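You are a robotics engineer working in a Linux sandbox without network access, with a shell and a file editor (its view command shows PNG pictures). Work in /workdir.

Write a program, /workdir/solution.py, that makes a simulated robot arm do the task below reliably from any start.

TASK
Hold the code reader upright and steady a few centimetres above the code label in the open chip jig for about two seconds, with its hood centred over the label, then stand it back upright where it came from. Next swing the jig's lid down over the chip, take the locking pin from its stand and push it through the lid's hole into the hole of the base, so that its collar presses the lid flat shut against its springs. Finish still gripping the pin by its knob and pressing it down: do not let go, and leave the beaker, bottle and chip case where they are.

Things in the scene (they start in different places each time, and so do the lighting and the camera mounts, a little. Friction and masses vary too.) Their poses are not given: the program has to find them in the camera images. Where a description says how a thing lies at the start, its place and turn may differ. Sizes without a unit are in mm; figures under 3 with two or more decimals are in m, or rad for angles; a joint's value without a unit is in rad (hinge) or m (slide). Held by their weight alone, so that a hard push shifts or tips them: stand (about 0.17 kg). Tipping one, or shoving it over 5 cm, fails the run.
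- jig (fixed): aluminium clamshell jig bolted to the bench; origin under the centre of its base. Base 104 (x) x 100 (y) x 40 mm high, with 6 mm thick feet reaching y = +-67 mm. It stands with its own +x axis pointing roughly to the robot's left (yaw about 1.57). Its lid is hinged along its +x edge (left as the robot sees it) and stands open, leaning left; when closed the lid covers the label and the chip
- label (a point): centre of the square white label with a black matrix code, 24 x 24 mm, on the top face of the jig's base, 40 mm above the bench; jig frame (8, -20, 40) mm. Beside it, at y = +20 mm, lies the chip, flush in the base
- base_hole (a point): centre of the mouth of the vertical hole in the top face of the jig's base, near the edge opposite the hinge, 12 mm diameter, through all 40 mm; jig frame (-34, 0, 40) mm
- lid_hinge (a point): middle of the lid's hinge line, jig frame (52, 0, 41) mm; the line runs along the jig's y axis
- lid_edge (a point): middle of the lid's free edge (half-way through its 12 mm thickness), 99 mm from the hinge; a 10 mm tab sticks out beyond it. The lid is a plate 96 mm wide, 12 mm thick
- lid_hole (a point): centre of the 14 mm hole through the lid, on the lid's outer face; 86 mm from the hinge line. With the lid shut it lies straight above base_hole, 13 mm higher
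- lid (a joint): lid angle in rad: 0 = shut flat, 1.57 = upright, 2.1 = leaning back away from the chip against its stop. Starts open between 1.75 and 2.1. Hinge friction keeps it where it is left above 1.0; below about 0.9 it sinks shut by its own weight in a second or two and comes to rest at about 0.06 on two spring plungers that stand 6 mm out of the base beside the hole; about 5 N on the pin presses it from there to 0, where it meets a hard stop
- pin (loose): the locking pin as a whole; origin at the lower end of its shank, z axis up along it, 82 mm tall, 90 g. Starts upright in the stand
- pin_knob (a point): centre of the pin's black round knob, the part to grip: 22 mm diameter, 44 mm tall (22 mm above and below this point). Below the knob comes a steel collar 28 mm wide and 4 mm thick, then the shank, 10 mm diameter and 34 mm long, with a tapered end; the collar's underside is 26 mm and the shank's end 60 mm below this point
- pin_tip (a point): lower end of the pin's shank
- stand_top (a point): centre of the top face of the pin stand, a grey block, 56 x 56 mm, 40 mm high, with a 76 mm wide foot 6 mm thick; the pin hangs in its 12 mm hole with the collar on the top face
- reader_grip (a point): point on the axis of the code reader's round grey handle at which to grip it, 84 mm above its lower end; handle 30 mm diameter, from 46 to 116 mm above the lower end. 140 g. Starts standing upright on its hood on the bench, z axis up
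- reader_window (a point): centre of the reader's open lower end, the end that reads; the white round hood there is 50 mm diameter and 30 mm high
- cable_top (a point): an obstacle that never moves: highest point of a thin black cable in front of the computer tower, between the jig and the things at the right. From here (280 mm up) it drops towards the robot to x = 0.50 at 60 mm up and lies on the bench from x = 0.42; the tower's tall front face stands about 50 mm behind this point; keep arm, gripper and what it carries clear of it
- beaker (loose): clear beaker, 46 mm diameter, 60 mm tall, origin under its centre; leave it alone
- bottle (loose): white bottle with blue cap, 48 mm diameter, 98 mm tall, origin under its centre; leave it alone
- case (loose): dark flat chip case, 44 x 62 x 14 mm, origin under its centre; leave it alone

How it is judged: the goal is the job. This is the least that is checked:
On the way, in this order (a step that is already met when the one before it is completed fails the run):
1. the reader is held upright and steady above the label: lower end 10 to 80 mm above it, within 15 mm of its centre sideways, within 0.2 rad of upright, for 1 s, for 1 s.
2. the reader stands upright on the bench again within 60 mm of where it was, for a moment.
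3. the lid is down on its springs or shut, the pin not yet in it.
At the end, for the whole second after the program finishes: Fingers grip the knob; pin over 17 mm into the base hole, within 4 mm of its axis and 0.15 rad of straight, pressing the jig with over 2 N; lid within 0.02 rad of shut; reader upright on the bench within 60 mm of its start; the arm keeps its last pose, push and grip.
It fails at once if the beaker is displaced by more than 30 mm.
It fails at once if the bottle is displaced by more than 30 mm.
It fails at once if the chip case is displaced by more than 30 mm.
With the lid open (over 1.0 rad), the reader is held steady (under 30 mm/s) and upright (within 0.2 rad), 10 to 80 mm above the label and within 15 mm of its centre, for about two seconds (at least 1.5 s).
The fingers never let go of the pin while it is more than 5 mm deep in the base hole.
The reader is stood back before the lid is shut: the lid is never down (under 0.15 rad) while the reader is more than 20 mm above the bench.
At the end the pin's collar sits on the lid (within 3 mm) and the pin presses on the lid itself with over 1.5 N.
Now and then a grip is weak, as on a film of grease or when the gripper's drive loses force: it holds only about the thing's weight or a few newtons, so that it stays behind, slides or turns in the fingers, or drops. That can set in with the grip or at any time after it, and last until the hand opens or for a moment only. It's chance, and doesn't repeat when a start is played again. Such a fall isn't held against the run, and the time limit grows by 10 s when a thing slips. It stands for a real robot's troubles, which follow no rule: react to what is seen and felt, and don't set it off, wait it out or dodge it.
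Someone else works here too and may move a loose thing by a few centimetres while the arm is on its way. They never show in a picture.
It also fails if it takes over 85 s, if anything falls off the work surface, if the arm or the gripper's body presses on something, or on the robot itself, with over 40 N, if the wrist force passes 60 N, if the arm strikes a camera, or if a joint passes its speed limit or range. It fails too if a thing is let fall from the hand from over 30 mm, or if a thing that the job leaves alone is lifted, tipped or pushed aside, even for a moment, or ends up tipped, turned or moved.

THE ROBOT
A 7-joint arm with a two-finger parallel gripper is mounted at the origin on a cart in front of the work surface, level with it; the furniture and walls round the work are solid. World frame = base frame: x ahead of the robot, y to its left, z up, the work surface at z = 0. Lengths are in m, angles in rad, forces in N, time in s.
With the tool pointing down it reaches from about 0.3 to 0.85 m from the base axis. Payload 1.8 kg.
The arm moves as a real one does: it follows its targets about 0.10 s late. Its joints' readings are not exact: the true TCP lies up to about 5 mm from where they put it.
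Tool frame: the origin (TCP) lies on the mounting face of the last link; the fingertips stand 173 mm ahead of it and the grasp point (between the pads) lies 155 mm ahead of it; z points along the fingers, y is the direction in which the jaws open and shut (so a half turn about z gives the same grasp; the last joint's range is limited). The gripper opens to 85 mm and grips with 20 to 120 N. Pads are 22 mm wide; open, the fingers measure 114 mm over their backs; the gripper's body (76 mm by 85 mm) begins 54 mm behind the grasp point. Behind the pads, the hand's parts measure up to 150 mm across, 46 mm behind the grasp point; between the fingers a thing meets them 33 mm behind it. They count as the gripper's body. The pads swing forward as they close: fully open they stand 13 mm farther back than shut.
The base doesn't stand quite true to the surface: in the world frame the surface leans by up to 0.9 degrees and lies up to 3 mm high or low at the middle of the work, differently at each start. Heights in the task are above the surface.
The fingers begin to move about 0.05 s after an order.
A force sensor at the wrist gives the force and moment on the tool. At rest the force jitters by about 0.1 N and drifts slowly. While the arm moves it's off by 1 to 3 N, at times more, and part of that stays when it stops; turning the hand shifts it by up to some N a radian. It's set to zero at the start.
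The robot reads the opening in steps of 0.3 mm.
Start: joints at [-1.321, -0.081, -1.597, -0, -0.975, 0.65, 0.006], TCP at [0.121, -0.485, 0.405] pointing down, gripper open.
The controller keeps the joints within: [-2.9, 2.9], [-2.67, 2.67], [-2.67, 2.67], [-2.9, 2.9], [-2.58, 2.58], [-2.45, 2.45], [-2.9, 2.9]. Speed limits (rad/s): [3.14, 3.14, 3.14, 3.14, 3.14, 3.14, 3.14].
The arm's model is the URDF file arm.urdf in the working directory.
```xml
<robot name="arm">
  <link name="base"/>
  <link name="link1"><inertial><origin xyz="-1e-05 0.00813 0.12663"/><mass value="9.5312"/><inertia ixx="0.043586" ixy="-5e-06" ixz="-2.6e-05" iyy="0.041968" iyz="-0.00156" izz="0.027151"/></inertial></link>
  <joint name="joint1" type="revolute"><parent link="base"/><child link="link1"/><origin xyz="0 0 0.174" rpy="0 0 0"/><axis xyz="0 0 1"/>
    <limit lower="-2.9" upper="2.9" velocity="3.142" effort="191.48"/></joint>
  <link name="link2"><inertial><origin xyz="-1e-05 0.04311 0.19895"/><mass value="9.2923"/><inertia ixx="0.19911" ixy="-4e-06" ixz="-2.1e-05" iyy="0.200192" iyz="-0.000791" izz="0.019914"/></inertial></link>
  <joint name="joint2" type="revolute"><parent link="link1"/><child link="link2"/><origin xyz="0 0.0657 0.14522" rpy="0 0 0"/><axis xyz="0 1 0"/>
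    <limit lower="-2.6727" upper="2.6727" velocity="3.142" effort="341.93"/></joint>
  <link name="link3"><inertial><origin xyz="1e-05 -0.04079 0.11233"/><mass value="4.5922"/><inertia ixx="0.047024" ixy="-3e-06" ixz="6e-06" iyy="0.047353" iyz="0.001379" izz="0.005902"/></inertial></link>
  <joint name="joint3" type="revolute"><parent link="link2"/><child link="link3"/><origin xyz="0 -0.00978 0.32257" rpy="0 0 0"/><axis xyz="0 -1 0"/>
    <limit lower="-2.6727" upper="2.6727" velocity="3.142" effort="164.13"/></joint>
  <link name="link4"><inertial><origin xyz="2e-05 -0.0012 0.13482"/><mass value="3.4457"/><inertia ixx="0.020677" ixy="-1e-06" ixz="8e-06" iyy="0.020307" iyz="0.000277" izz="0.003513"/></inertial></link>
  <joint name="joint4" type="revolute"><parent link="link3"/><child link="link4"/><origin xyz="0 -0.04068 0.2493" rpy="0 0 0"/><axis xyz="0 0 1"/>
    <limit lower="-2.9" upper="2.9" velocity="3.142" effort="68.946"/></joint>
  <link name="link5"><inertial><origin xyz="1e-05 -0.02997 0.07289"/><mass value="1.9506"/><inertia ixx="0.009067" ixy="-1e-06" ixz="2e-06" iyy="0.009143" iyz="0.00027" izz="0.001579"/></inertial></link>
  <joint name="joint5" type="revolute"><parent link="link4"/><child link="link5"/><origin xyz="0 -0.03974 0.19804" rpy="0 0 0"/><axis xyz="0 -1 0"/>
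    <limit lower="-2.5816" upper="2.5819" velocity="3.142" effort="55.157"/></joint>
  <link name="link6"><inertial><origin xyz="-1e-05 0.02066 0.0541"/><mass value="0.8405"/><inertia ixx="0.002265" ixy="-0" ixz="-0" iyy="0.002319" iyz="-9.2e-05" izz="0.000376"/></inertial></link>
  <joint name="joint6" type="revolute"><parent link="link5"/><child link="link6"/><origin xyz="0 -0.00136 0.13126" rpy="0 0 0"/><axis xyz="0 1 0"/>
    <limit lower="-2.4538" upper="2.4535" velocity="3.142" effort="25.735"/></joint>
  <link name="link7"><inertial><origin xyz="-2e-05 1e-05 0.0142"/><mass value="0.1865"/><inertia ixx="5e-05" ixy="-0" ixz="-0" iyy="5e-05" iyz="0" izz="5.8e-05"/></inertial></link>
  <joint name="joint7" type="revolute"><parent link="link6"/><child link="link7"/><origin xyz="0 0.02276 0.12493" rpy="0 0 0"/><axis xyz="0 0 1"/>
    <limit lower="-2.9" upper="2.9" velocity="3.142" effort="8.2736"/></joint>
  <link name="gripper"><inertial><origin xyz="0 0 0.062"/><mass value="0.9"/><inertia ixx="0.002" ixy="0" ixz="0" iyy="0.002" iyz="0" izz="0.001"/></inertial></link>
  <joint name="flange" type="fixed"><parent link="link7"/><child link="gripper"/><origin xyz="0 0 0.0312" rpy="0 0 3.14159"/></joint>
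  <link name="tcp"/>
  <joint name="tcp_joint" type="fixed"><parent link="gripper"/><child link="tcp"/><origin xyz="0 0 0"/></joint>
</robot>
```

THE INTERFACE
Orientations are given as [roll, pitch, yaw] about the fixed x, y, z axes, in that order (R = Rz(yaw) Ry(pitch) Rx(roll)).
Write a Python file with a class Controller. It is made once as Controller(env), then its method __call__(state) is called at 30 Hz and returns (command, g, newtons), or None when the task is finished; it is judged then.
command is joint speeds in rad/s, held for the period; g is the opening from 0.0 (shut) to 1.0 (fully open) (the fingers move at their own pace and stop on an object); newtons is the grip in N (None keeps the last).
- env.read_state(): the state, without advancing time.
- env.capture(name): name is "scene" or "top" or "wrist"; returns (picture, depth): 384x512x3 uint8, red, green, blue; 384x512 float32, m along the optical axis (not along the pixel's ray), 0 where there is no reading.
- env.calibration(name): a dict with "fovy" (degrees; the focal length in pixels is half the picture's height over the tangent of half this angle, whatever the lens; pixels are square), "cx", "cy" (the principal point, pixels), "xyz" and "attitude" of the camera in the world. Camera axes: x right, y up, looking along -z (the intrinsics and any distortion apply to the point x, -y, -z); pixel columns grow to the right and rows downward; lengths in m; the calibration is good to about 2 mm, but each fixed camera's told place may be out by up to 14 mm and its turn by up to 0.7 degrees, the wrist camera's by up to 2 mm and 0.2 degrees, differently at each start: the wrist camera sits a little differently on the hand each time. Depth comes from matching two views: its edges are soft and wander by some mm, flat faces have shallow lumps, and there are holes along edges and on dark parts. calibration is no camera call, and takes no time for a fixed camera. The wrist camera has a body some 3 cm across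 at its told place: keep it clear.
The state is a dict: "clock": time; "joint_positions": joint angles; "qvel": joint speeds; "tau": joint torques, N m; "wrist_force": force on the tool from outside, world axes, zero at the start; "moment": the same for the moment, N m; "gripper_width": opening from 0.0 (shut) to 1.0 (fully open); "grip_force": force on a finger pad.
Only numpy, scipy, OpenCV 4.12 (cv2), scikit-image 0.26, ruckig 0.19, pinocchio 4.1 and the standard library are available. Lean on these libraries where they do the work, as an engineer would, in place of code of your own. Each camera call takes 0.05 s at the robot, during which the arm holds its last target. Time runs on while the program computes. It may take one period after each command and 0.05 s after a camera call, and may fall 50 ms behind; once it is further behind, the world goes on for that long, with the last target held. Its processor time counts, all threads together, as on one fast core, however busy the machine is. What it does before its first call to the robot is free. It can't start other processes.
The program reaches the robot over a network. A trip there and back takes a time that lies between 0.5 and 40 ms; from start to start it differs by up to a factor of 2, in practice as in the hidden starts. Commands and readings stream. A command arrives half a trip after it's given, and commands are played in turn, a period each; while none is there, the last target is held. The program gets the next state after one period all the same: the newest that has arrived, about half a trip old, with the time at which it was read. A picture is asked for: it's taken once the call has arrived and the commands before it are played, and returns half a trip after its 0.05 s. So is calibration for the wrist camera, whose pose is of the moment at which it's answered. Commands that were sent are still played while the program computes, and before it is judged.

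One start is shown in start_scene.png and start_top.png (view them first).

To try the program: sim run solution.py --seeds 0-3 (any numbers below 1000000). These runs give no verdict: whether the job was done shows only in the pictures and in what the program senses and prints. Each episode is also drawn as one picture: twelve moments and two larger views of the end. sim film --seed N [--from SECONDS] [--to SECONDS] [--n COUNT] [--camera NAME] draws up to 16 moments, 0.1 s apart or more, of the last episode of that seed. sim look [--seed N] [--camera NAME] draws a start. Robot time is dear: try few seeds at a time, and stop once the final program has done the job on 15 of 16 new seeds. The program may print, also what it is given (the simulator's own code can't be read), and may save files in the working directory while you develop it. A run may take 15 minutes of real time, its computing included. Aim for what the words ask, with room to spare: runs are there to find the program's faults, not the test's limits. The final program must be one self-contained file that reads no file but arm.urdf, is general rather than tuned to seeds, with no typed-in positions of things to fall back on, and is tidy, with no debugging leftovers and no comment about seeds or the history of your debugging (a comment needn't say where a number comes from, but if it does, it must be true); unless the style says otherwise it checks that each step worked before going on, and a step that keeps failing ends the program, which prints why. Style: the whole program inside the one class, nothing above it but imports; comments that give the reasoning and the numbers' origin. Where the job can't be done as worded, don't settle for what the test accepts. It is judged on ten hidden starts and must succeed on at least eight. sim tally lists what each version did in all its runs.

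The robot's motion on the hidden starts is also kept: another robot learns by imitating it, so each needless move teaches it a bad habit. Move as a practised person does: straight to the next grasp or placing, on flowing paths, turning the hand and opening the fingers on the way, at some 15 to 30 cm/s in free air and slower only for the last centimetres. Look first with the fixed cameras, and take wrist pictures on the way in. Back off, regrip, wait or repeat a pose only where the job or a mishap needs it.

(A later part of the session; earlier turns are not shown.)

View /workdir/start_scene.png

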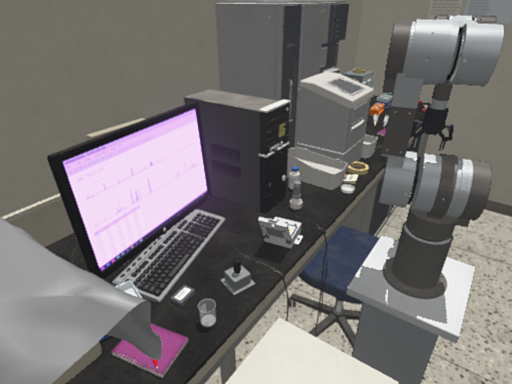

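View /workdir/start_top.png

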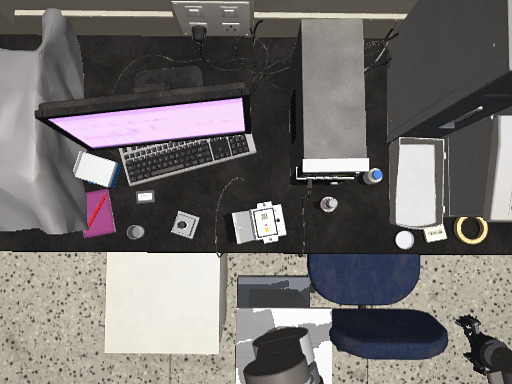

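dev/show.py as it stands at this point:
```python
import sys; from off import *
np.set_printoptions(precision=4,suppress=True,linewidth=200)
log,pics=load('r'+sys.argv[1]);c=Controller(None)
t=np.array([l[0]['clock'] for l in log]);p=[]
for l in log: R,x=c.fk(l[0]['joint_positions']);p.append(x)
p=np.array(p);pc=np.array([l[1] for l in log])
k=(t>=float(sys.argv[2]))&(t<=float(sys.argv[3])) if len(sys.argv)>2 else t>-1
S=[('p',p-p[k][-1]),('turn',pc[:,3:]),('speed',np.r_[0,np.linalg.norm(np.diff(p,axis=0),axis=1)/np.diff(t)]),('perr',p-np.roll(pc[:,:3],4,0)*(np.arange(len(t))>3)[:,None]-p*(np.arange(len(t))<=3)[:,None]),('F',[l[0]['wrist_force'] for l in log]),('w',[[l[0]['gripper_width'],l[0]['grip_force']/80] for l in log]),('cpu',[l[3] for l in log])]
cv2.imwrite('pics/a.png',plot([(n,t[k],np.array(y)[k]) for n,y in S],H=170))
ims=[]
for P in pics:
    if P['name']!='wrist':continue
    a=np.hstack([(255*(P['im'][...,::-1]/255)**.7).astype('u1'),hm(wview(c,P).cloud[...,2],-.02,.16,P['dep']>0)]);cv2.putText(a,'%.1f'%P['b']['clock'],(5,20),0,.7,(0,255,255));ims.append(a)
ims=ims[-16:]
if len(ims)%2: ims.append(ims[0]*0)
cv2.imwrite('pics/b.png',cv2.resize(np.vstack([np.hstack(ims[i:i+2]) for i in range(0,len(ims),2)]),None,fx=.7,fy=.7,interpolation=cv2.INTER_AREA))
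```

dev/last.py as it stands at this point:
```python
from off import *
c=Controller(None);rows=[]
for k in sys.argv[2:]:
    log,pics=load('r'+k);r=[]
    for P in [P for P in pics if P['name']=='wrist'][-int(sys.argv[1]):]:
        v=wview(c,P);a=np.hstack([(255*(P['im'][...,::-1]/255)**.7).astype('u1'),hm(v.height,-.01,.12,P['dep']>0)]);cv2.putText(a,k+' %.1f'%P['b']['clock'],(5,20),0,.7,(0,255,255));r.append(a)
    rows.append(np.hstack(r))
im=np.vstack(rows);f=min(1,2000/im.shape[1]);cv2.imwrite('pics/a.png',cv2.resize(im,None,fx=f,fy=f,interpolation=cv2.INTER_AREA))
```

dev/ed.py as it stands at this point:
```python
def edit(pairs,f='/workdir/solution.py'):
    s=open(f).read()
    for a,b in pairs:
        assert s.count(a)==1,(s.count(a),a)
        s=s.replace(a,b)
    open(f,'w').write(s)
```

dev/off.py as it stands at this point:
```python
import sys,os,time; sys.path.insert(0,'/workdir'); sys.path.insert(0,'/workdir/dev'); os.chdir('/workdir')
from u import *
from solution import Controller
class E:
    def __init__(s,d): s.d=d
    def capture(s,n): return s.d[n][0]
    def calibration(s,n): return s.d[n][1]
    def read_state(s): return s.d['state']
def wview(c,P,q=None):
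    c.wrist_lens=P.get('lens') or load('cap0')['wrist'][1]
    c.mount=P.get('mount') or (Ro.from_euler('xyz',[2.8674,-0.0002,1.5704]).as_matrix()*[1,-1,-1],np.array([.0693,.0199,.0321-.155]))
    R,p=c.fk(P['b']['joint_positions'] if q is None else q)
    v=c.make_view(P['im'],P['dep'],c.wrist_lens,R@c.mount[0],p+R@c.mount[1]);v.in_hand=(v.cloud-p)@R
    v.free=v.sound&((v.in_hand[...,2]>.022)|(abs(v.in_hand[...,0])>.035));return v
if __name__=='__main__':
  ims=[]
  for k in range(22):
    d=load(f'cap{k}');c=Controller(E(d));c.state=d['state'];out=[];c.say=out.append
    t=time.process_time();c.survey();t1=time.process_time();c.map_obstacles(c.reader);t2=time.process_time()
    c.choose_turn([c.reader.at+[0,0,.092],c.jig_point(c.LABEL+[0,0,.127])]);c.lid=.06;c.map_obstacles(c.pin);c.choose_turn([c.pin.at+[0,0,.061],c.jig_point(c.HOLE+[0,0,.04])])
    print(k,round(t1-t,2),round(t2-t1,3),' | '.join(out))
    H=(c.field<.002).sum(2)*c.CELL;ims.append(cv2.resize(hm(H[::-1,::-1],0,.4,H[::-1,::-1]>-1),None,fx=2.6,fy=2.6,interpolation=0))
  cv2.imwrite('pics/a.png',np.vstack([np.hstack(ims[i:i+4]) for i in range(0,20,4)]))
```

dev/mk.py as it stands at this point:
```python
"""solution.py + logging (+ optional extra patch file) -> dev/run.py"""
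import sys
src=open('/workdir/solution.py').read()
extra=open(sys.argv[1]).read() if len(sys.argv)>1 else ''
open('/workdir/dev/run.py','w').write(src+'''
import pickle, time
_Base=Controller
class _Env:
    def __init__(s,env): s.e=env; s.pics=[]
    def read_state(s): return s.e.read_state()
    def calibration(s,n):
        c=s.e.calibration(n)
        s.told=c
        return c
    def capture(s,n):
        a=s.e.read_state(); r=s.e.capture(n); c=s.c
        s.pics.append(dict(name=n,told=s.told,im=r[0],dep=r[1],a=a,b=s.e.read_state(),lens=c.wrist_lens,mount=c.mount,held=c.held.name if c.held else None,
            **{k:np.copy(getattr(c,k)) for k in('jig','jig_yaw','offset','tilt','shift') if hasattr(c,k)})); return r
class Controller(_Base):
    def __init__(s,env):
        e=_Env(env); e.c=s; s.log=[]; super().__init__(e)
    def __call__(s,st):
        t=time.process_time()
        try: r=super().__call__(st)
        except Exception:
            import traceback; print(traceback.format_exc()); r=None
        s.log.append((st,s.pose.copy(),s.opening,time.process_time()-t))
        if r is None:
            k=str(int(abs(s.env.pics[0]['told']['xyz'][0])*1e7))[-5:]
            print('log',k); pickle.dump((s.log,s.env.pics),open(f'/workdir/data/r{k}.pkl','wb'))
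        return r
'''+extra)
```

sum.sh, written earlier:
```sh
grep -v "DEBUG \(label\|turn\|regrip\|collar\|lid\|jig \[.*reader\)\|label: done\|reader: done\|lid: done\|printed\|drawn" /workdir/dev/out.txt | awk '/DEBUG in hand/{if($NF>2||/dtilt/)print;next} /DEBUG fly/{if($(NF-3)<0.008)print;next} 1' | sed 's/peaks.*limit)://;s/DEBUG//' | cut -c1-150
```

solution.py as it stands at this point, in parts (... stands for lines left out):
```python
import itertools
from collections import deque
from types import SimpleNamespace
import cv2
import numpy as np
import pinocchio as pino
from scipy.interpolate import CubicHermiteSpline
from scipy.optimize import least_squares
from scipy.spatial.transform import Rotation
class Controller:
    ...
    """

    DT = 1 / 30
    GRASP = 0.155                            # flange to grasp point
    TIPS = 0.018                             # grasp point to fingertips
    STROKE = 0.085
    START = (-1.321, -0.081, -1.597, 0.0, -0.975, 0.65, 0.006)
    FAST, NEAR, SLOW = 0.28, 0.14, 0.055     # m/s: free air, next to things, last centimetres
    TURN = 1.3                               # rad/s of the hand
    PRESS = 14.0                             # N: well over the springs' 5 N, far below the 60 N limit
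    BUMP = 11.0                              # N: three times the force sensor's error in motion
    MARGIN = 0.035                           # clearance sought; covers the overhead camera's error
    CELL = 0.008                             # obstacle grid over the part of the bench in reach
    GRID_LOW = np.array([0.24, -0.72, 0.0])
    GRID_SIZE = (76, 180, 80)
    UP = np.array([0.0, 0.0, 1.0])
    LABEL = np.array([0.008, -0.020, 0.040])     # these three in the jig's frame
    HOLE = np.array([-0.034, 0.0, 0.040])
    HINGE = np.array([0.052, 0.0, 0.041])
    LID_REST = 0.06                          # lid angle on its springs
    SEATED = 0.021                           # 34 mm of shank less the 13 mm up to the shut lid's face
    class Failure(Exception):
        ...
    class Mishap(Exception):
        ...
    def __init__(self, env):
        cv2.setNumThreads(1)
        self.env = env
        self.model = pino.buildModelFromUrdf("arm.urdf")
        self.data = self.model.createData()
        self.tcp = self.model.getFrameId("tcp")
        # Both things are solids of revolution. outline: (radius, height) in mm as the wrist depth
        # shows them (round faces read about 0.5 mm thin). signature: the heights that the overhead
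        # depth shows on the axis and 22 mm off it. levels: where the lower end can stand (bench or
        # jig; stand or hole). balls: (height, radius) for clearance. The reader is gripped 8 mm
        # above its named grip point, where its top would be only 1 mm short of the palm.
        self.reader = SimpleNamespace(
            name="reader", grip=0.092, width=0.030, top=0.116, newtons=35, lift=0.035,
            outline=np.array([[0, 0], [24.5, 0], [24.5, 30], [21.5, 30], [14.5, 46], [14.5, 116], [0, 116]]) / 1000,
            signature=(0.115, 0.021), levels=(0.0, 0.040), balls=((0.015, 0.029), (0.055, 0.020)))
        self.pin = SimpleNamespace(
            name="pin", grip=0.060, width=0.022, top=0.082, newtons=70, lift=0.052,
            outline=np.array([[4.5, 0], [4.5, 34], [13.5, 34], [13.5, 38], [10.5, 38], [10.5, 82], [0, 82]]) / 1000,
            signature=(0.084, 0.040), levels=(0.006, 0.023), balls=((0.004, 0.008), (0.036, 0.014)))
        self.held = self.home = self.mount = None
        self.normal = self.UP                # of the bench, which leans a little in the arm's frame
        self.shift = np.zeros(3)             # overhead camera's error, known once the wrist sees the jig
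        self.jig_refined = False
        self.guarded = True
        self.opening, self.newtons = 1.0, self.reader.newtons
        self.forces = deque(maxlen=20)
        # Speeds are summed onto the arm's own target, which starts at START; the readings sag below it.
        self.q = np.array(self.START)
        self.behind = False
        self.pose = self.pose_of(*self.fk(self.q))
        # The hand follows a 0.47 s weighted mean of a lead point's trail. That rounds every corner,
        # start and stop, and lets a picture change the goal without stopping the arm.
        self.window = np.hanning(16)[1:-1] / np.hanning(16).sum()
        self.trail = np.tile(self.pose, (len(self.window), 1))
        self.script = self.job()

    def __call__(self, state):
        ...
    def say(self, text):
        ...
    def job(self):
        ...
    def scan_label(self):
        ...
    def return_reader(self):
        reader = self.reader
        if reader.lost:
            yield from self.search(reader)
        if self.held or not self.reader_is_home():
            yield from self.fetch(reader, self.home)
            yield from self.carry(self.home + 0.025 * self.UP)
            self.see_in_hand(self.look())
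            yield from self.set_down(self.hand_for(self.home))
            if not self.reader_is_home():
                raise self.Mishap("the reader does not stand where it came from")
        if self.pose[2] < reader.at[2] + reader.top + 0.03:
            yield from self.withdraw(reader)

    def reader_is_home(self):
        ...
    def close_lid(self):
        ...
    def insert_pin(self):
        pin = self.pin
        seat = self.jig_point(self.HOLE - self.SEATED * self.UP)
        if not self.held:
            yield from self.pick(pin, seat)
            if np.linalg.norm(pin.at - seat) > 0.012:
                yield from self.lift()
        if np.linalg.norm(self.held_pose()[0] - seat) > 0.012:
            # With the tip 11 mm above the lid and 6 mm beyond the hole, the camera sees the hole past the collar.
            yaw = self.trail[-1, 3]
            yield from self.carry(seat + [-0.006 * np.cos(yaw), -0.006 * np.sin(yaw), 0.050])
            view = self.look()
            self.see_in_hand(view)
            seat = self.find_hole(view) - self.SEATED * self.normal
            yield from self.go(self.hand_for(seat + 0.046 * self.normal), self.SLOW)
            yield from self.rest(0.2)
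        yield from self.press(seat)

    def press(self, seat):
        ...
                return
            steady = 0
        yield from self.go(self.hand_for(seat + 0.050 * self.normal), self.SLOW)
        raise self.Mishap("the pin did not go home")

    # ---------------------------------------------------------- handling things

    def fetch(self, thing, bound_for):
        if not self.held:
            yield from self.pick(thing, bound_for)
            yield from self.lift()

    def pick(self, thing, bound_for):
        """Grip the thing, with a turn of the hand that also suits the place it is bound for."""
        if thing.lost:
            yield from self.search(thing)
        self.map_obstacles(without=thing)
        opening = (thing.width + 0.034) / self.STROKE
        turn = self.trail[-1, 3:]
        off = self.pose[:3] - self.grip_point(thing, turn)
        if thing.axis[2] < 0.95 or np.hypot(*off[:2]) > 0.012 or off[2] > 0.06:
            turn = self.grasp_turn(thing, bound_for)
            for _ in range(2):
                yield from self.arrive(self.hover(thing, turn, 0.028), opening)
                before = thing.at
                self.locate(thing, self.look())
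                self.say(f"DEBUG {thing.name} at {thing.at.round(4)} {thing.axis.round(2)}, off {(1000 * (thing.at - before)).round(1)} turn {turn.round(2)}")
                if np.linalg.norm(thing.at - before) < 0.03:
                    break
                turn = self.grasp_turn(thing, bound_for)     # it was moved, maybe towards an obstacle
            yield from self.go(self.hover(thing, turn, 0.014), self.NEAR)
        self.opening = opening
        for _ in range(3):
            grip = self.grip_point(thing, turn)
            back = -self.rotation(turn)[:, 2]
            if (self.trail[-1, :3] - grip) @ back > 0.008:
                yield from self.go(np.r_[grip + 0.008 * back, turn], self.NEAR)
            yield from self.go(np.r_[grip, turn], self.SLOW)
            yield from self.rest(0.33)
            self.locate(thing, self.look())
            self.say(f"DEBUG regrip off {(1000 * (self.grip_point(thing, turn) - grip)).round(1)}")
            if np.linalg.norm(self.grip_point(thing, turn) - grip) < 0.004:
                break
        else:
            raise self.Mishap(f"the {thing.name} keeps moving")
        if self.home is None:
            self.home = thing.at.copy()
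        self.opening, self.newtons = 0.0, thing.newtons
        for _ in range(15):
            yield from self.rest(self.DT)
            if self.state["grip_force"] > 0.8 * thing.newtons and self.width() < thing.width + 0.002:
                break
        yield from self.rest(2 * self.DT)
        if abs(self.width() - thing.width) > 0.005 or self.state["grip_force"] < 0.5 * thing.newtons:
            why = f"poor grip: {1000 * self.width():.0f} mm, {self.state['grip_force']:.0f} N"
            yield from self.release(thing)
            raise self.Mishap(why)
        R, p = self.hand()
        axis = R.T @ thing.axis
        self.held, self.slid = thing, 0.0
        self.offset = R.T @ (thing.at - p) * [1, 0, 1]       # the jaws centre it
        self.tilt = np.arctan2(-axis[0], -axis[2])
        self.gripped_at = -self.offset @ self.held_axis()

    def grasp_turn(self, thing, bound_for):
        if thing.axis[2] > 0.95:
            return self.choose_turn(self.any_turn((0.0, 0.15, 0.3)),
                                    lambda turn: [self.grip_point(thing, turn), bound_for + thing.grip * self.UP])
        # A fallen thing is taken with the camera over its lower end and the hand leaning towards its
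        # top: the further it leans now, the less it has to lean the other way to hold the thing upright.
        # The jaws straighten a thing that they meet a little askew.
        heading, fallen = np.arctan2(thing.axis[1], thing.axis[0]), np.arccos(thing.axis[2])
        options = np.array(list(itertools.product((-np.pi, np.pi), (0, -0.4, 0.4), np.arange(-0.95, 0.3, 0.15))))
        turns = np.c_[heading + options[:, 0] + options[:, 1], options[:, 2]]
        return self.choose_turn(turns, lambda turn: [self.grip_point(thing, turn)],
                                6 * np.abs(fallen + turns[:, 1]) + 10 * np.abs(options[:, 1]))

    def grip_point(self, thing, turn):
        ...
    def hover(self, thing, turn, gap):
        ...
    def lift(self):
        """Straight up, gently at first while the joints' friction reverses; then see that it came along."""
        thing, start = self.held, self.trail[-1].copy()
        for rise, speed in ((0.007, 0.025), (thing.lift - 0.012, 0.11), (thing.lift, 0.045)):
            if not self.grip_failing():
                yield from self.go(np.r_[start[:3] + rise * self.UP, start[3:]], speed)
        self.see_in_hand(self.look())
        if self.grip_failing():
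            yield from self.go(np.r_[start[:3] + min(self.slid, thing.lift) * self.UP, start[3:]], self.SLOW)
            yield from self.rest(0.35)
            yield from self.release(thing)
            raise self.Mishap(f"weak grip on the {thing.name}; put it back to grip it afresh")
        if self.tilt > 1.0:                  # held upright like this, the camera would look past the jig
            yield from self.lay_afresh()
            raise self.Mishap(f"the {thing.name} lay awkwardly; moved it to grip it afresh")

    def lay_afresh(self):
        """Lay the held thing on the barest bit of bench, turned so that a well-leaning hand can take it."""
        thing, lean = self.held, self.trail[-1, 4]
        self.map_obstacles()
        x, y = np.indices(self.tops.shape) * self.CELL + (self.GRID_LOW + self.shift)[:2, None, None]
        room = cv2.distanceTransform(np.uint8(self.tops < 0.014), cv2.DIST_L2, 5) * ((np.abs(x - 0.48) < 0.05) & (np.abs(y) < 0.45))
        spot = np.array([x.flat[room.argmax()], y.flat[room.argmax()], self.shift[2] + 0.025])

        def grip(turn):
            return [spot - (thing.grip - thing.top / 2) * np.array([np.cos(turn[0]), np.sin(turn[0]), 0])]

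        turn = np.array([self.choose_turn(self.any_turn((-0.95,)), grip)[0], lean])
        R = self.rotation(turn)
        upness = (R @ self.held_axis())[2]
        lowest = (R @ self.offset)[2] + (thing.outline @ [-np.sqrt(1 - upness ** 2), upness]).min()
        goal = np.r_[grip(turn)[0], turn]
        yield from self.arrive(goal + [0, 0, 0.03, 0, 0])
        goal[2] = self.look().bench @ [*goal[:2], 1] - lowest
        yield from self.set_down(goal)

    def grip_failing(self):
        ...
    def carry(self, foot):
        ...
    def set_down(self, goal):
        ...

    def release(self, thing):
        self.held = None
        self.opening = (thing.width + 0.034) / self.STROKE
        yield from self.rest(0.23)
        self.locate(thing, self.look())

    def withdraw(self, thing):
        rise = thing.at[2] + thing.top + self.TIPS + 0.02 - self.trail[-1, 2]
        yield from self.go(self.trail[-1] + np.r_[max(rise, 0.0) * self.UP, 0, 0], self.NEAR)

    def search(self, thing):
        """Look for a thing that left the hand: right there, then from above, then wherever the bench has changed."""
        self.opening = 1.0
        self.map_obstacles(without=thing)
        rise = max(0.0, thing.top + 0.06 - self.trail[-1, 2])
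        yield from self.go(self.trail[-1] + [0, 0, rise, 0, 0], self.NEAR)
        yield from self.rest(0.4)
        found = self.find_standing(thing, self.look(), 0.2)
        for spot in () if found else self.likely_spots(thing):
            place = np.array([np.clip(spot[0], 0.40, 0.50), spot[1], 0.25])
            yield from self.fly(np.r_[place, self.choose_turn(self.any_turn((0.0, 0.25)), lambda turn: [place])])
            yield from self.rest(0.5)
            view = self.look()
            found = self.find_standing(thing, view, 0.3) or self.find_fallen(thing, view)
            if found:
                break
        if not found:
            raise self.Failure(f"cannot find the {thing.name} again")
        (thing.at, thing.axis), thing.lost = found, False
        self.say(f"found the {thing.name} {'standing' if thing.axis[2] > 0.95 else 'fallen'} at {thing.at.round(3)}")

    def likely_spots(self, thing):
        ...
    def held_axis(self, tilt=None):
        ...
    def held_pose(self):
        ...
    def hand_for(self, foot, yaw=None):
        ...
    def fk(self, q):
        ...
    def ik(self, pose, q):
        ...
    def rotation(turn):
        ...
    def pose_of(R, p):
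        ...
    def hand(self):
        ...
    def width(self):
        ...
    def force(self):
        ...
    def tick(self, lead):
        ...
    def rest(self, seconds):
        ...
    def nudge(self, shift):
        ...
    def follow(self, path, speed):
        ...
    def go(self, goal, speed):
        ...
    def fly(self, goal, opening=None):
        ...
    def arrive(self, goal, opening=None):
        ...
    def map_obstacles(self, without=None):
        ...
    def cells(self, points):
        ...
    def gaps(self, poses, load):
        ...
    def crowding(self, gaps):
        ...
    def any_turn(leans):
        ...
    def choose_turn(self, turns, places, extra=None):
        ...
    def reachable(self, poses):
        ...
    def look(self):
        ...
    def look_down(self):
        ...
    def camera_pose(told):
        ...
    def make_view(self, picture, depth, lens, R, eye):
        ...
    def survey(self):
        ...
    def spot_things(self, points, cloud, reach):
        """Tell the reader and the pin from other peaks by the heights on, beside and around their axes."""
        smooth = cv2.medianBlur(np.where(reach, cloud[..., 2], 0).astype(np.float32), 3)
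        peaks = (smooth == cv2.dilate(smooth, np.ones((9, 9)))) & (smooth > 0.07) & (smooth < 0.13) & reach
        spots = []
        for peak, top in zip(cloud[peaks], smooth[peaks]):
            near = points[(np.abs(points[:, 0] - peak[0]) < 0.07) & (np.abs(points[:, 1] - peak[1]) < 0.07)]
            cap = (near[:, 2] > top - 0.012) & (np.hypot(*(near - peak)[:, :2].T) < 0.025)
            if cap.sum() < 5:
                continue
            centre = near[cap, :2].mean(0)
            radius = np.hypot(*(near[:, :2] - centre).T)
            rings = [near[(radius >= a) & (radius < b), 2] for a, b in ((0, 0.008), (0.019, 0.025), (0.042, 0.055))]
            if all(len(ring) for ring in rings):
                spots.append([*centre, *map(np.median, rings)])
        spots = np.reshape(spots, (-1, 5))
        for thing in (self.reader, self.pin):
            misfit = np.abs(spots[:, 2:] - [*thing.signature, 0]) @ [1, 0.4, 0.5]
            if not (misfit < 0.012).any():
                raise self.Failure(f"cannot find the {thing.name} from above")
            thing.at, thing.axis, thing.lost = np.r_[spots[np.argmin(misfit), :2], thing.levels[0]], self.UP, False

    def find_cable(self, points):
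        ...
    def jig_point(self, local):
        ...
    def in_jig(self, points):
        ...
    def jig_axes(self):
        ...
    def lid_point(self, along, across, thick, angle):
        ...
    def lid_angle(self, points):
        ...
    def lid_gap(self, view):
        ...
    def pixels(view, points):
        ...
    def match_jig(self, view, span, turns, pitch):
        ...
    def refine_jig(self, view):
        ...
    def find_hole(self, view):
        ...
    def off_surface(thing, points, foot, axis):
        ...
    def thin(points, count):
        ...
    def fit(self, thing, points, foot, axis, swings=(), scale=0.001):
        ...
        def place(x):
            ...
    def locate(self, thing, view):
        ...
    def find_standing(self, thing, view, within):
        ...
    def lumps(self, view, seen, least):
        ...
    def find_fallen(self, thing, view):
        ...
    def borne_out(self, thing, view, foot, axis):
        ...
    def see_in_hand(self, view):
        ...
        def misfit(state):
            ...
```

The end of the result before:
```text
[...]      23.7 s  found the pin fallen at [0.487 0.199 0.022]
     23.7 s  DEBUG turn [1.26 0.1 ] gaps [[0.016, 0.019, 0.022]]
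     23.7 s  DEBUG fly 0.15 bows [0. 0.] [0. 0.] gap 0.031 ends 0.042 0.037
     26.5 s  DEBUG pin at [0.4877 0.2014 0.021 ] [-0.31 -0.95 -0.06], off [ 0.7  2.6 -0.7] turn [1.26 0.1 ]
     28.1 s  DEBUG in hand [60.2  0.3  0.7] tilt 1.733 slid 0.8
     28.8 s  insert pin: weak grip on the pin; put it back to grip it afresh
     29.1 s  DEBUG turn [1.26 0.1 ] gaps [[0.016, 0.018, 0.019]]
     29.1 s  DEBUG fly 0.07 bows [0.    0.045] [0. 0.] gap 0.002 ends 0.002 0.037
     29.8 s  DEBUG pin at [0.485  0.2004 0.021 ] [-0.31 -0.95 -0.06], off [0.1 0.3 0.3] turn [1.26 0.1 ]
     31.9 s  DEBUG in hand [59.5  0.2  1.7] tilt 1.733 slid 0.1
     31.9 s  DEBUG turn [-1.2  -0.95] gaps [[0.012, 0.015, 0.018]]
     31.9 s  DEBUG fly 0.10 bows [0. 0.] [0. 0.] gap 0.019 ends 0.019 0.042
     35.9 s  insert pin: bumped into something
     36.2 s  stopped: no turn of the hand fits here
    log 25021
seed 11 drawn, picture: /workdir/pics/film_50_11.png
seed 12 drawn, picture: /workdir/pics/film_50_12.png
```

```bash
cd /workdir; sim film --seed 12 --from 31.5 --to 36.4 --n 8 | tail -1; python3 dev/show.py 25021 30 37; cp pics/a.png pics/c.png;  python3 dev/last.py 2 25021 49390; ls -t pics | head -3
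```

View /workdir/pics/c.png

View /workdir/pics/a.png

```text
picture: /workdir/pics/part_0_12.png
a.png
c.png
b.png
```

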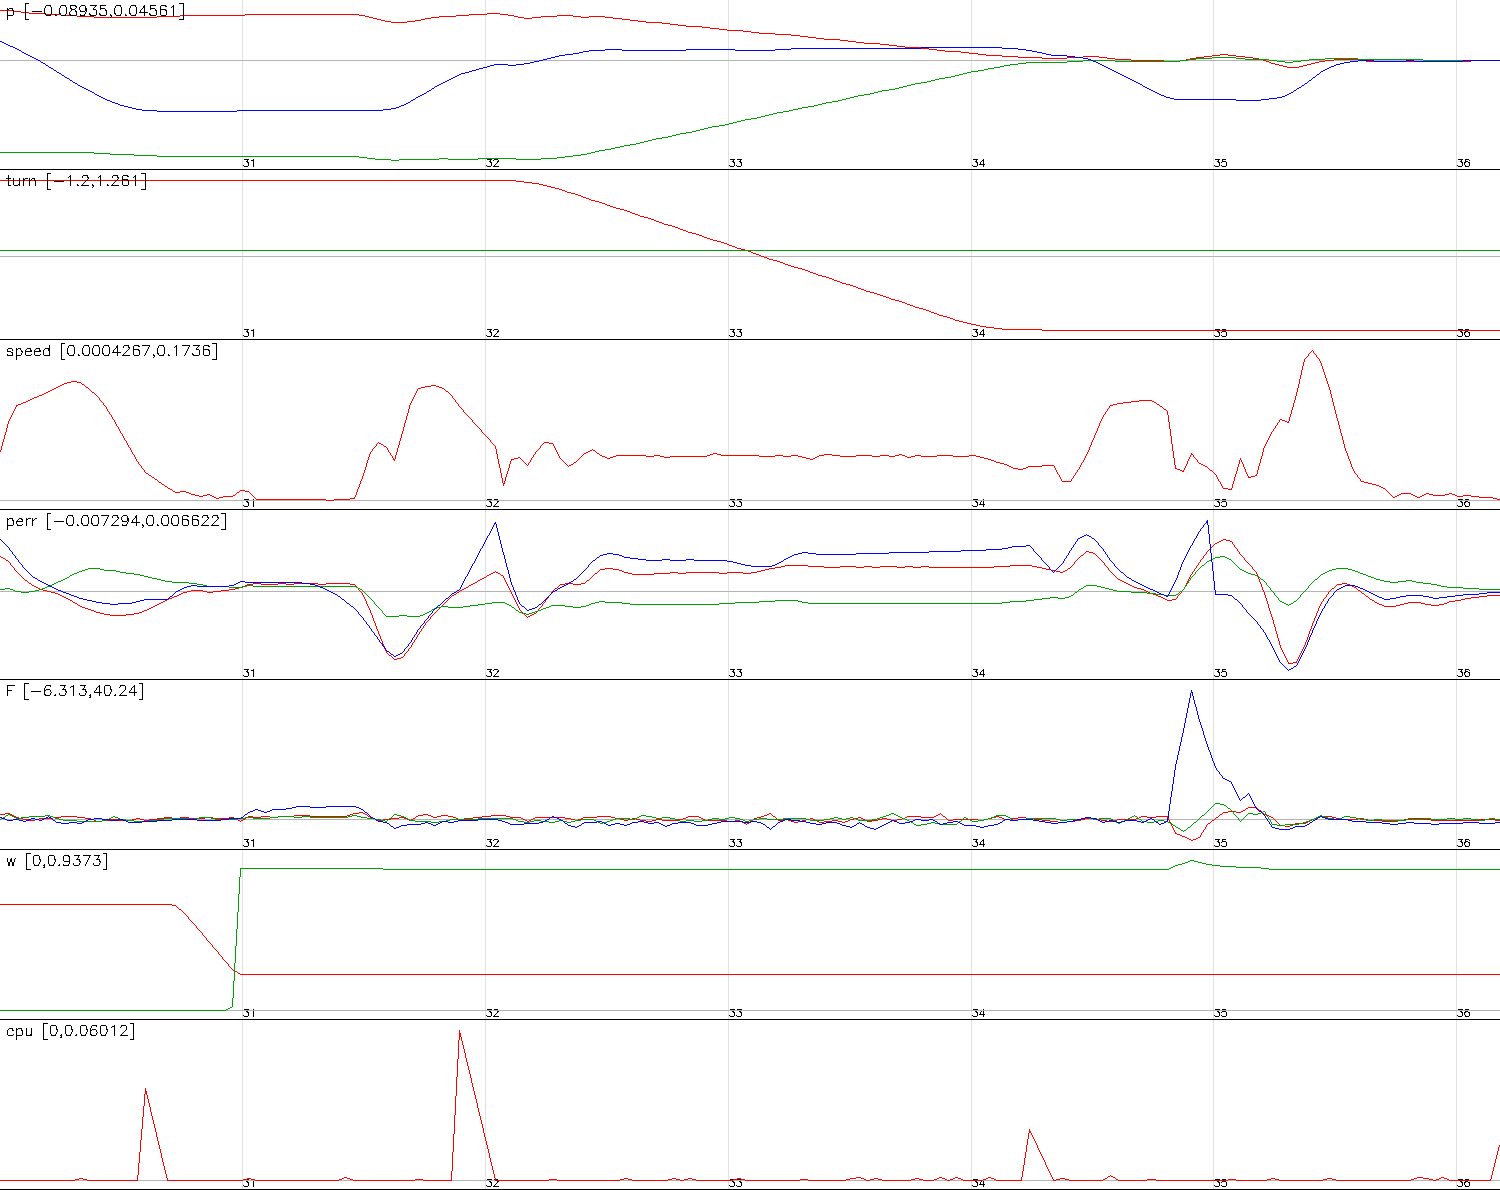

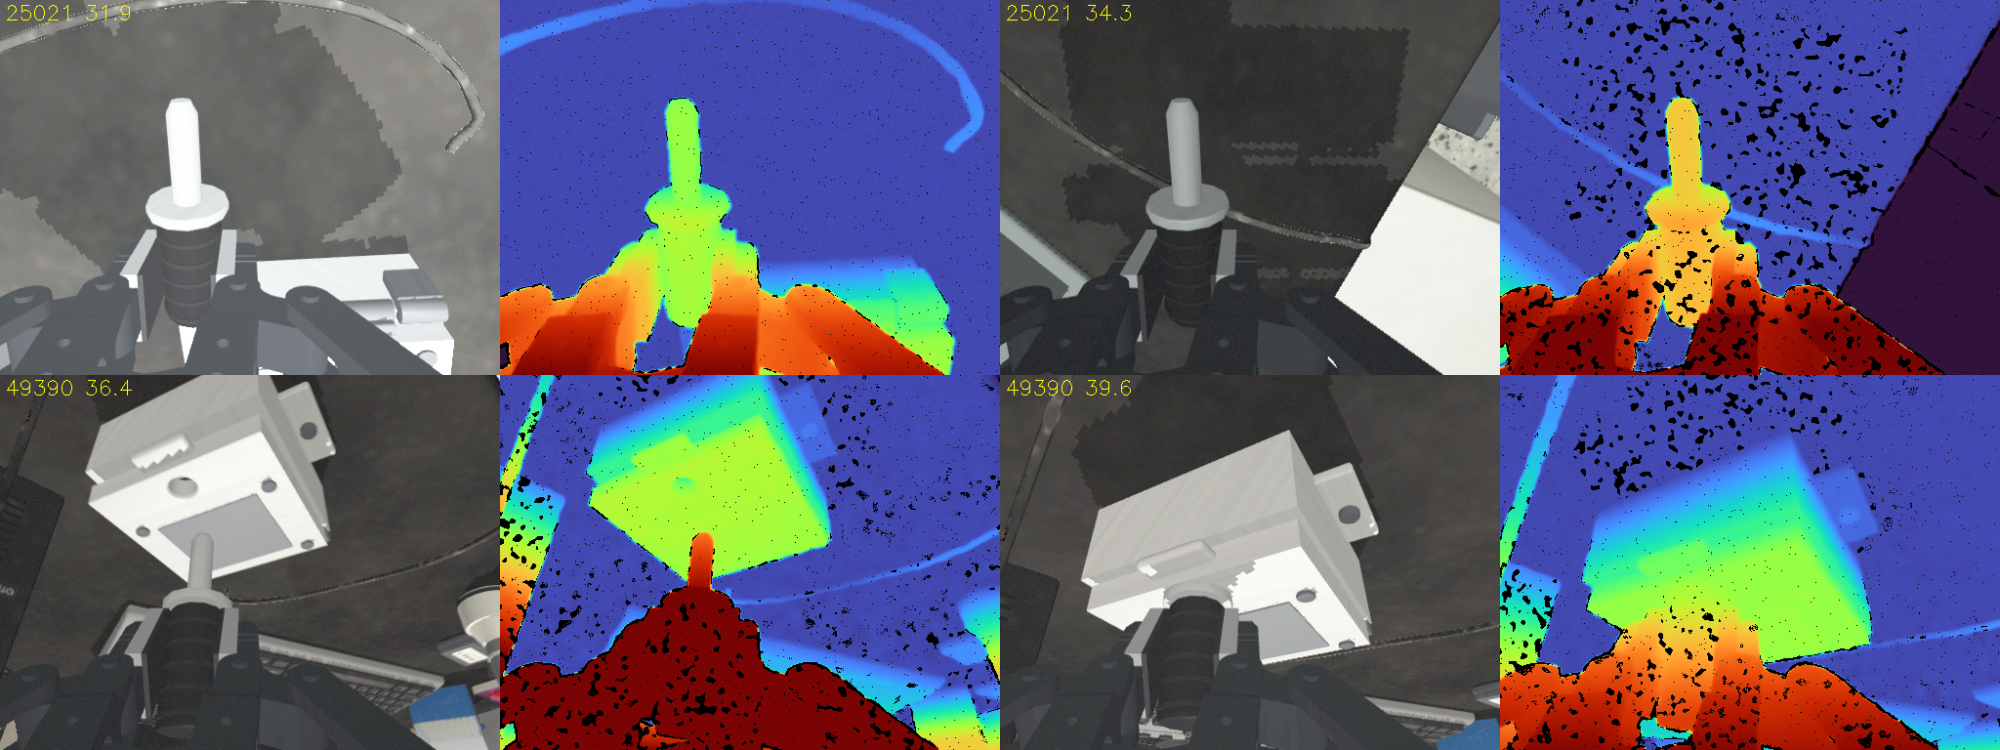

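```bash
cd /workdir; python3 - <<'E'
import sys;sys.path.insert(0,'dev')
from ed import edit
s=open('solution.py').read()
def span(a,b): i=s.index(a);return s[i:s.index(b,i)]
edit([
('''        if self.tilt > 1.0:                  # held upright like this, the camera would look past the jig
            yield from self.lay_afresh()
            raise self.Mishap(f"the {thing.name} lay awkwardly; moved it to grip it afresh")
''',''),
(span("    def fetch(","    def pick("),'''    def fetch(self, thing, bound_for):
        """Have the thing in hand and off its support, unless it already stands where it is bound for."""
        if not self.held:
            yield from self.pick(thing, bound_for)
            if thing.axis[2] < 0.95 or np.linalg.norm(thing.at - bound_for) > 0.012:
                yield from self.lift()
        if self.tilt > 1.0:                  # to hold it upright the hand would lie too flat to see the jig
            yield from self.lay_afresh()
            raise self.Mishap(f"the {thing.name} lay awkwardly; moved it to grip it afresh")

'''),
('''        if not self.held:
            yield from self.pick(pin, seat)
            if np.linalg.norm(pin.at - seat) > 0.012:
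                yield from self.lift()
''','''        yield from self.fetch(self.pin, seat)
'''),
("        pin = self.pin\n        seat","        seat"),
('''        if self.pose[2] < reader.at[2] + reader.top + 0.03:
            yield from self.withdraw(reader)
''','''        yield from self.withdraw(reader)
'''),
(span("    def withdraw(","    def search("),'''    def withdraw(self, thing):
        """Rise until the fingertips are 20 mm above the thing."""
        top = thing.at[2] + max(thing.top * thing.axis[2], 0.025)
        rise = top + 0.02 + self.TIPS - self.trail[-1, 2]
        if rise > 0:
            yield from self.go(self.trail[-1] + [0, 0, rise, 0, 0], self.NEAR)

'''),
('''            turn = self.grasp_turn(thing, bound_for)
            for _ in range(2):''','''            turn = self.grasp_turn(thing, bound_for)
            yield from self.withdraw(thing)
            for _ in range(2):'''),
('''            if np.linalg.norm(self.grip_point(thing, turn) - grip) < 0.004:
                break
        else:
            raise self.Mishap(f"the {thing.name} keeps moving")
''','''            miss = np.linalg.norm(self.grip_point(thing, turn) - grip)
            if not 0.004 < miss < 0.012:     # near enough, or too far to shift with the fingers beside it
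                break
        if miss > 0.004:
            raise self.Mishap(f"the {thing.name} has moved")
'''),
('''        self.opening, self.newtons = 0.0, thing.newtons
''','''        self.opening, self.newtons, self.guarded = 0.0, thing.newtons, False
'''),
('''        yield from self.rest(2 * self.DT)
''','''        yield from self.rest(2 * self.DT)
        self.guarded = True
'''),
('''        return self.choose_turn(turns, lambda turn: [self.grip_point(thing, turn)],''','''        return self.choose_turn(turns, lambda turn: [self.hover(thing, turn, 0.028)[:3], self.grip_point(thing, turn)],'''),
('''        goal[2] = self.look().bench @ [*goal[:2], 1] - lowest
        yield from self.set_down(goal)
''','''        view = self.look()                   # loose cables are too thin for the map: lay it on whatever is there
        under = view.sound & (view.height < 0.016) & (np.linalg.norm(view.cloud - spot, axis=2) < thing.top / 2 + 0.02)
        goal[2] = view.bench @ [*spot[:2], 1] + np.percentile(np.r_[view.height[under], 0], 99) - lowest
        yield from self.go(goal + [0, 0, 0.012, 0, 0], self.SLOW)
        yield from self.set_down(goal)
'''),
("FAST, NEAR, SLOW = 0.28, 0.14, 0.055","FAST, NEAR, SLOW = 0.28, 0.15, 0.055"),
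("((0, 0.008), (0.019, 0.025), (0.042, 0.055))]","((0, 0.008), (0.011, 0.015), (0.019, 0.025), (0.042, 0.055))]"),
("np.reshape(spots, (-1, 5))","np.reshape(spots, (-1, 6));self.spots=spots"),
("@ [1, 0.4, 0.5]","@ [1, 0.3, 0.4, 0.5]"),
("signature=(0.115, 0.021)","signature=(0.115, 0.105, 0.021)"),("signature=(0.084, 0.040)","signature=(0.084, 0.055, 0.040)"),
("(misfit < 0.012)","(misfit < 0.018)"),
])
E
cat > dev/sig.py <<'E'
from off import *
import glob
np.set_printoptions(precision=3,suppress=True,linewidth=200)
D=[load(f'cap{k}') for k in range(22)]
for f in glob.glob('data/r*.pkl'):
    P=pickle.load(open(f,'rb'))[1][0];D.append(dict(D[0],top=((P['im'],P['dep']),P['told'])))
R={'reader':[],'pin':[]}
for d in D:
    c=Controller(E(d));c.state=d['state'];c.say=lambda t:0;c.survey()
    for th in(c.reader,c.pin):
        m=abs(c.spots[:,2:]-[*th.signature,0])@[1,.3,.4,.5];far=np.hypot(*(c.spots[:,:2]-th.at[:2]).T)>.02
        R[th.name].append([*c.spots[m.argmin(),2:],m.min(),m[far].min(),*c.spots[far][m[far].argmin(),2:]])
for n,a in R.items(): a=np.array(a);print(n,len(a),'\n',a.min(0),'\n',np.median(a,0),'\n',a.max(0))
E
python3 dev/sig.py
```

```text
Traceback (most recent call last):
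  File "/workdir/dev/sig.py", line 9, in <module>
    c=Controller(E(d));c.state=d['state'];c.say=lambda t:0;c.survey()
                                                           ~~~~~~~~^^
  File "/workdir/solution.py", line 699, in survey
    self.spot_things(points, cloud, reach)
    ~~~~~~~~~~~~~~~~^^^^^^^^^^^^^^^^^^^^^^
  File "/workdir/solution.py", line 730, in spot_things
    raise self.Failure(f"cannot find the {thing.name} from above")
solution.Controller.Failure: cannot find the reader from above
```

```bash
cd /workdir; sed -i 's/misfit < 0.018/misfit < 0.04/' solution.py; python3 dev/sig.py; wc -l solution.py
```

```text
reader 44 
 [ 0.112  0.047  0.009 -0.002  0.006  0.025  0.082  0.009  0.005 -0.001] 
 [ 0.115  0.075  0.02  -0.     0.012  0.04   0.099  0.087  0.045  0.001] 
 [0.119 0.095 0.03  0.001 0.022 0.058 0.127 0.117 0.106 0.013]
pin 44 
 [ 0.081  0.043  0.037 -0.001  0.001  0.019  0.07   0.003  0.003 -0.001] 
 [0.084 0.05  0.04  0.001 0.004 0.028 0.074 0.07  0.046 0.011] 
 [0.088 0.056 0.042 0.003 0.007 0.041 0.113 0.089 0.07  0.031]
976 solution.py
```

```bash
cd /workdir; sed -i 's/misfit < 0.04/misfit < 0.018/; s/(0.115, 0.105, 0.021)/(0.115, 0.075, 0.020)/; s/(0.084, 0.055, 0.040)/(0.084, 0.050, 0.040)/; s/@ \[1, 0.3, 0.4, 0.5\]/@ [1, 0.15, 0.4, 0.5]/' solution.py; sed -i 's/\[1,.3,.4,.5\]/[1,.15,.4,.5]/' dev/sig.py; python3 dev/sig.py; sed -i 's/;self.spots=spots//' solution.py; grep -c "" solution.py; grep -n "    def " solution.py | awk '{print $3}' | sed 's/(.*//' | sort | uniq -d
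cat > dev/patch.py <<'E'
_Log=Controller
class Controller(_Log):
    """wrong first estimates (as if moved), and a weak-drive reading over the label"""
    weak=0
    def survey(s):
        super().survey(); r=np.random.default_rng(int(s.jig[0]*1e4))
        for t in (s.reader,s.pin):
            a=r.uniform(0,6.28); d=0.045*np.array([-abs(np.cos(a)),np.sin(a),0]); t.at=t.at+d; print('moved estimate',t.name,d.round(3))
    def __call__(s,st):
        if s.weak==0 and s.jig_refined: s.weak=1
        if s.weak==1:
            if s.held: st=dict(st,grip_force=5.)
            else: s.weak=2
        return super().__call__(st)
    def look(s):
        v=super().look()
        if s.weak==1: s.state=dict(s.state,grip_force=5.)
        return v
E
python3 dev/mk.py dev/patch.py; sim run dev/run.py --seeds 23-25 > dev/out.txt; bash dev/sum.sh
```

```text
reader 44 
 [ 0.112  0.047  0.009 -0.002  0.001  0.019  0.082  0.002  0.001 -0.001] 
 [ 0.115  0.075  0.02  -0.     0.004  0.04   0.095  0.054  0.04   0.001] 
 [0.119 0.095 0.03  0.001 0.009 0.046 0.126 0.117 0.091 0.006]
pin 44 
 [ 0.081  0.043  0.037 -0.001  0.001  0.018  0.071  0.003  0.003 -0.001] 
 [0.084 0.05  0.04  0.001 0.002 0.025 0.074 0.071 0.045 0.011] 
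 [0.088 0.056 0.042 0.003 0.005 0.04  0.113 0.089 0.07  0.036]
976
seed 23: ran (30.85 s, 0.43 s of it while the program computed)
   {'wrist_N': 16.35, 'joint_speed': 0.3}
    moved estimate reader [-0.019 -0.041  0.   ]
    moved estimate pin [-0.043 -0.015  0.   ]
      2.0 s   reader at [ 0.4444 -0.2411  0.0091] [-0.01  0.01  1.  ], off [23.6 42.2  9.1] turn [-1.8  0. ]
      2.6 s   reader at [ 0.4446 -0.2409  0.0087] [-0.01  0.01  1.  ], off [ 0.3  0.1 -0.3] turn [-1.8  0. ]
      6.5 s   jig [0.49   0.0519 0.0075] 1.286 score 0.30 shift [0.0027 0.0086 0.0075] normal [-0.0104  0.0056  1.    ]
      9.0 s  scan label: the reader was slipping; stood it on the jig to grip it afresh
     10.9 s   jig [0.49   0.0519 0.0073] 1.271 score 0.39 shift [0.0027 0.0086 0.0073] normal [-0.0104  0.0053  1.    ]
     21.9 s   pin at [0.4843 0.327  0.0111] [-0.01  0.    1.  ], off [39.2 16.6 -2.2] turn [-1.6  0. ]
     22.4 s   pin at [0.4841 0.327  0.0107] [-0.01  0.    1.  ], off [-0.3 -0.  -0.3] turn [-1.6  0. ]
     26.2 s   hole [-1.4 -0.   0.1] score 0.89 lid 0.056
     29.5 s   seat [ 1.   0.1 -0.8] lid -0.003 force [-3.3 -0.5 17. ] slid 0.0000
     29.5 s  insert pin: done
    log 48013
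seed 24: ran (29.27 s, 0.42 s of it while the program computed)
   {'wrist_N': 15.5, 'joint_speed': 0.25}
    moved estimate reader [-0.026 -0.037  0.   ]
    moved estimate pin [-0.01  -0.044  0.   ]
      2.0 s   reader at [ 0.4016 -0.175  -0.0022] [-0.02 -0.01  1.  ], off [40.7 13.8 -2.2] turn [-1.3  0. ]
      2.6 s   reader at [ 0.4021 -0.1746 -0.0026] [-0.02 -0.01  1.  ], off [ 0.5  0.3 -0.5] turn [-1.3  0. ]
      6.1 s   jig [0.4287 0.0567 0.0007] 1.566 score 0.42 shift [ 0.0167 -0.0173  0.0007] normal [-0.0165 -0.0129  1.    ]
      8.4 s  scan label: the reader was slipping; stood it on the jig to grip it afresh
     10.3 s   jig [4.287e-01 5.670e-02 2.000e-04] 1.551 score 0.37 shift [ 0.0167 -0.0173  0.0002] normal [-0.0161 -0.0123  1.    ]
     20.2 s   pin at [0.4416 0.3663 0.0107] [-0.02 -0.01  1.  ], off [ 6.3 48.3  4.5] turn [-1.4  0. ]
     20.8 s   pin at [0.442  0.3668 0.0105] [-0.02 -0.02  1.  ], off [ 0.4  0.5 -0.2] turn [-1.4  0. ]
     24.7 s   hole [-0.2  0.2  0.5] score 0.93 lid 0.057
     27.9 s   seat [ 0.5 -0.7 -0.3] lid -0.001 force [-2.9 -0.8 16.6] slid 0.0000
     27.9 s  insert pin: done
    log 14221
seed 25: ran (30.99 s, 0.47 s of it while the program computed)
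   {'wrist_N': 16.38, 'joint_speed': 0.22}
    moved estimate reader [-0.02 -0.04  0.  ]
    moved estimate pin [-0.009 -0.044  0.   ]
      2.0 s   reader at [ 0.4087 -0.1724  0.0041] [0.   0.01 1.  ], off [32.1 43.8  4.1] turn [-1.3  0. ]
      2.7 s   reader at [ 0.4086 -0.1727  0.0043] [0.   0.01 1.  ], off [-0.  -0.3  0.2] turn [-1.3  0. ]
      6.4 s   jig [0.4499 0.1407 0.0027] 1.456 score 0.30 shift [0.0148 0.0076 0.0027] normal [0.0034 0.0036 1.    ]
      8.9 s  scan label: the reader was slipping; stood it on the jig to grip it afresh
     10.8 s   jig [0.4499 0.1407 0.0021] 1.471 score 0.38 shift [0.0148 0.0076 0.0021] normal [0.004  0.0035 1.    ]
     21.6 s   pin at [0.4413 0.4444 0.0077] [0. 0. 1.], off [ 7.4 45.3 -0.4] turn [-1.3  0. ]
     22.2 s   pin at [0.4416 0.4442 0.0075] [0. 0. 1.], off [ 0.3 -0.2 -0.2] turn [-1.3  0. ]
     26.1 s   hole [-0.9  0.3  0.2] score 0.91 lid 0.058
     29.6 s   seat [ 0.1 -0.2  0.1] lid -0.001 force [-2.3 -1.5 15.3] slid 0.0000
     29.6 s  insert pin: done
    log 72728
3 run
```

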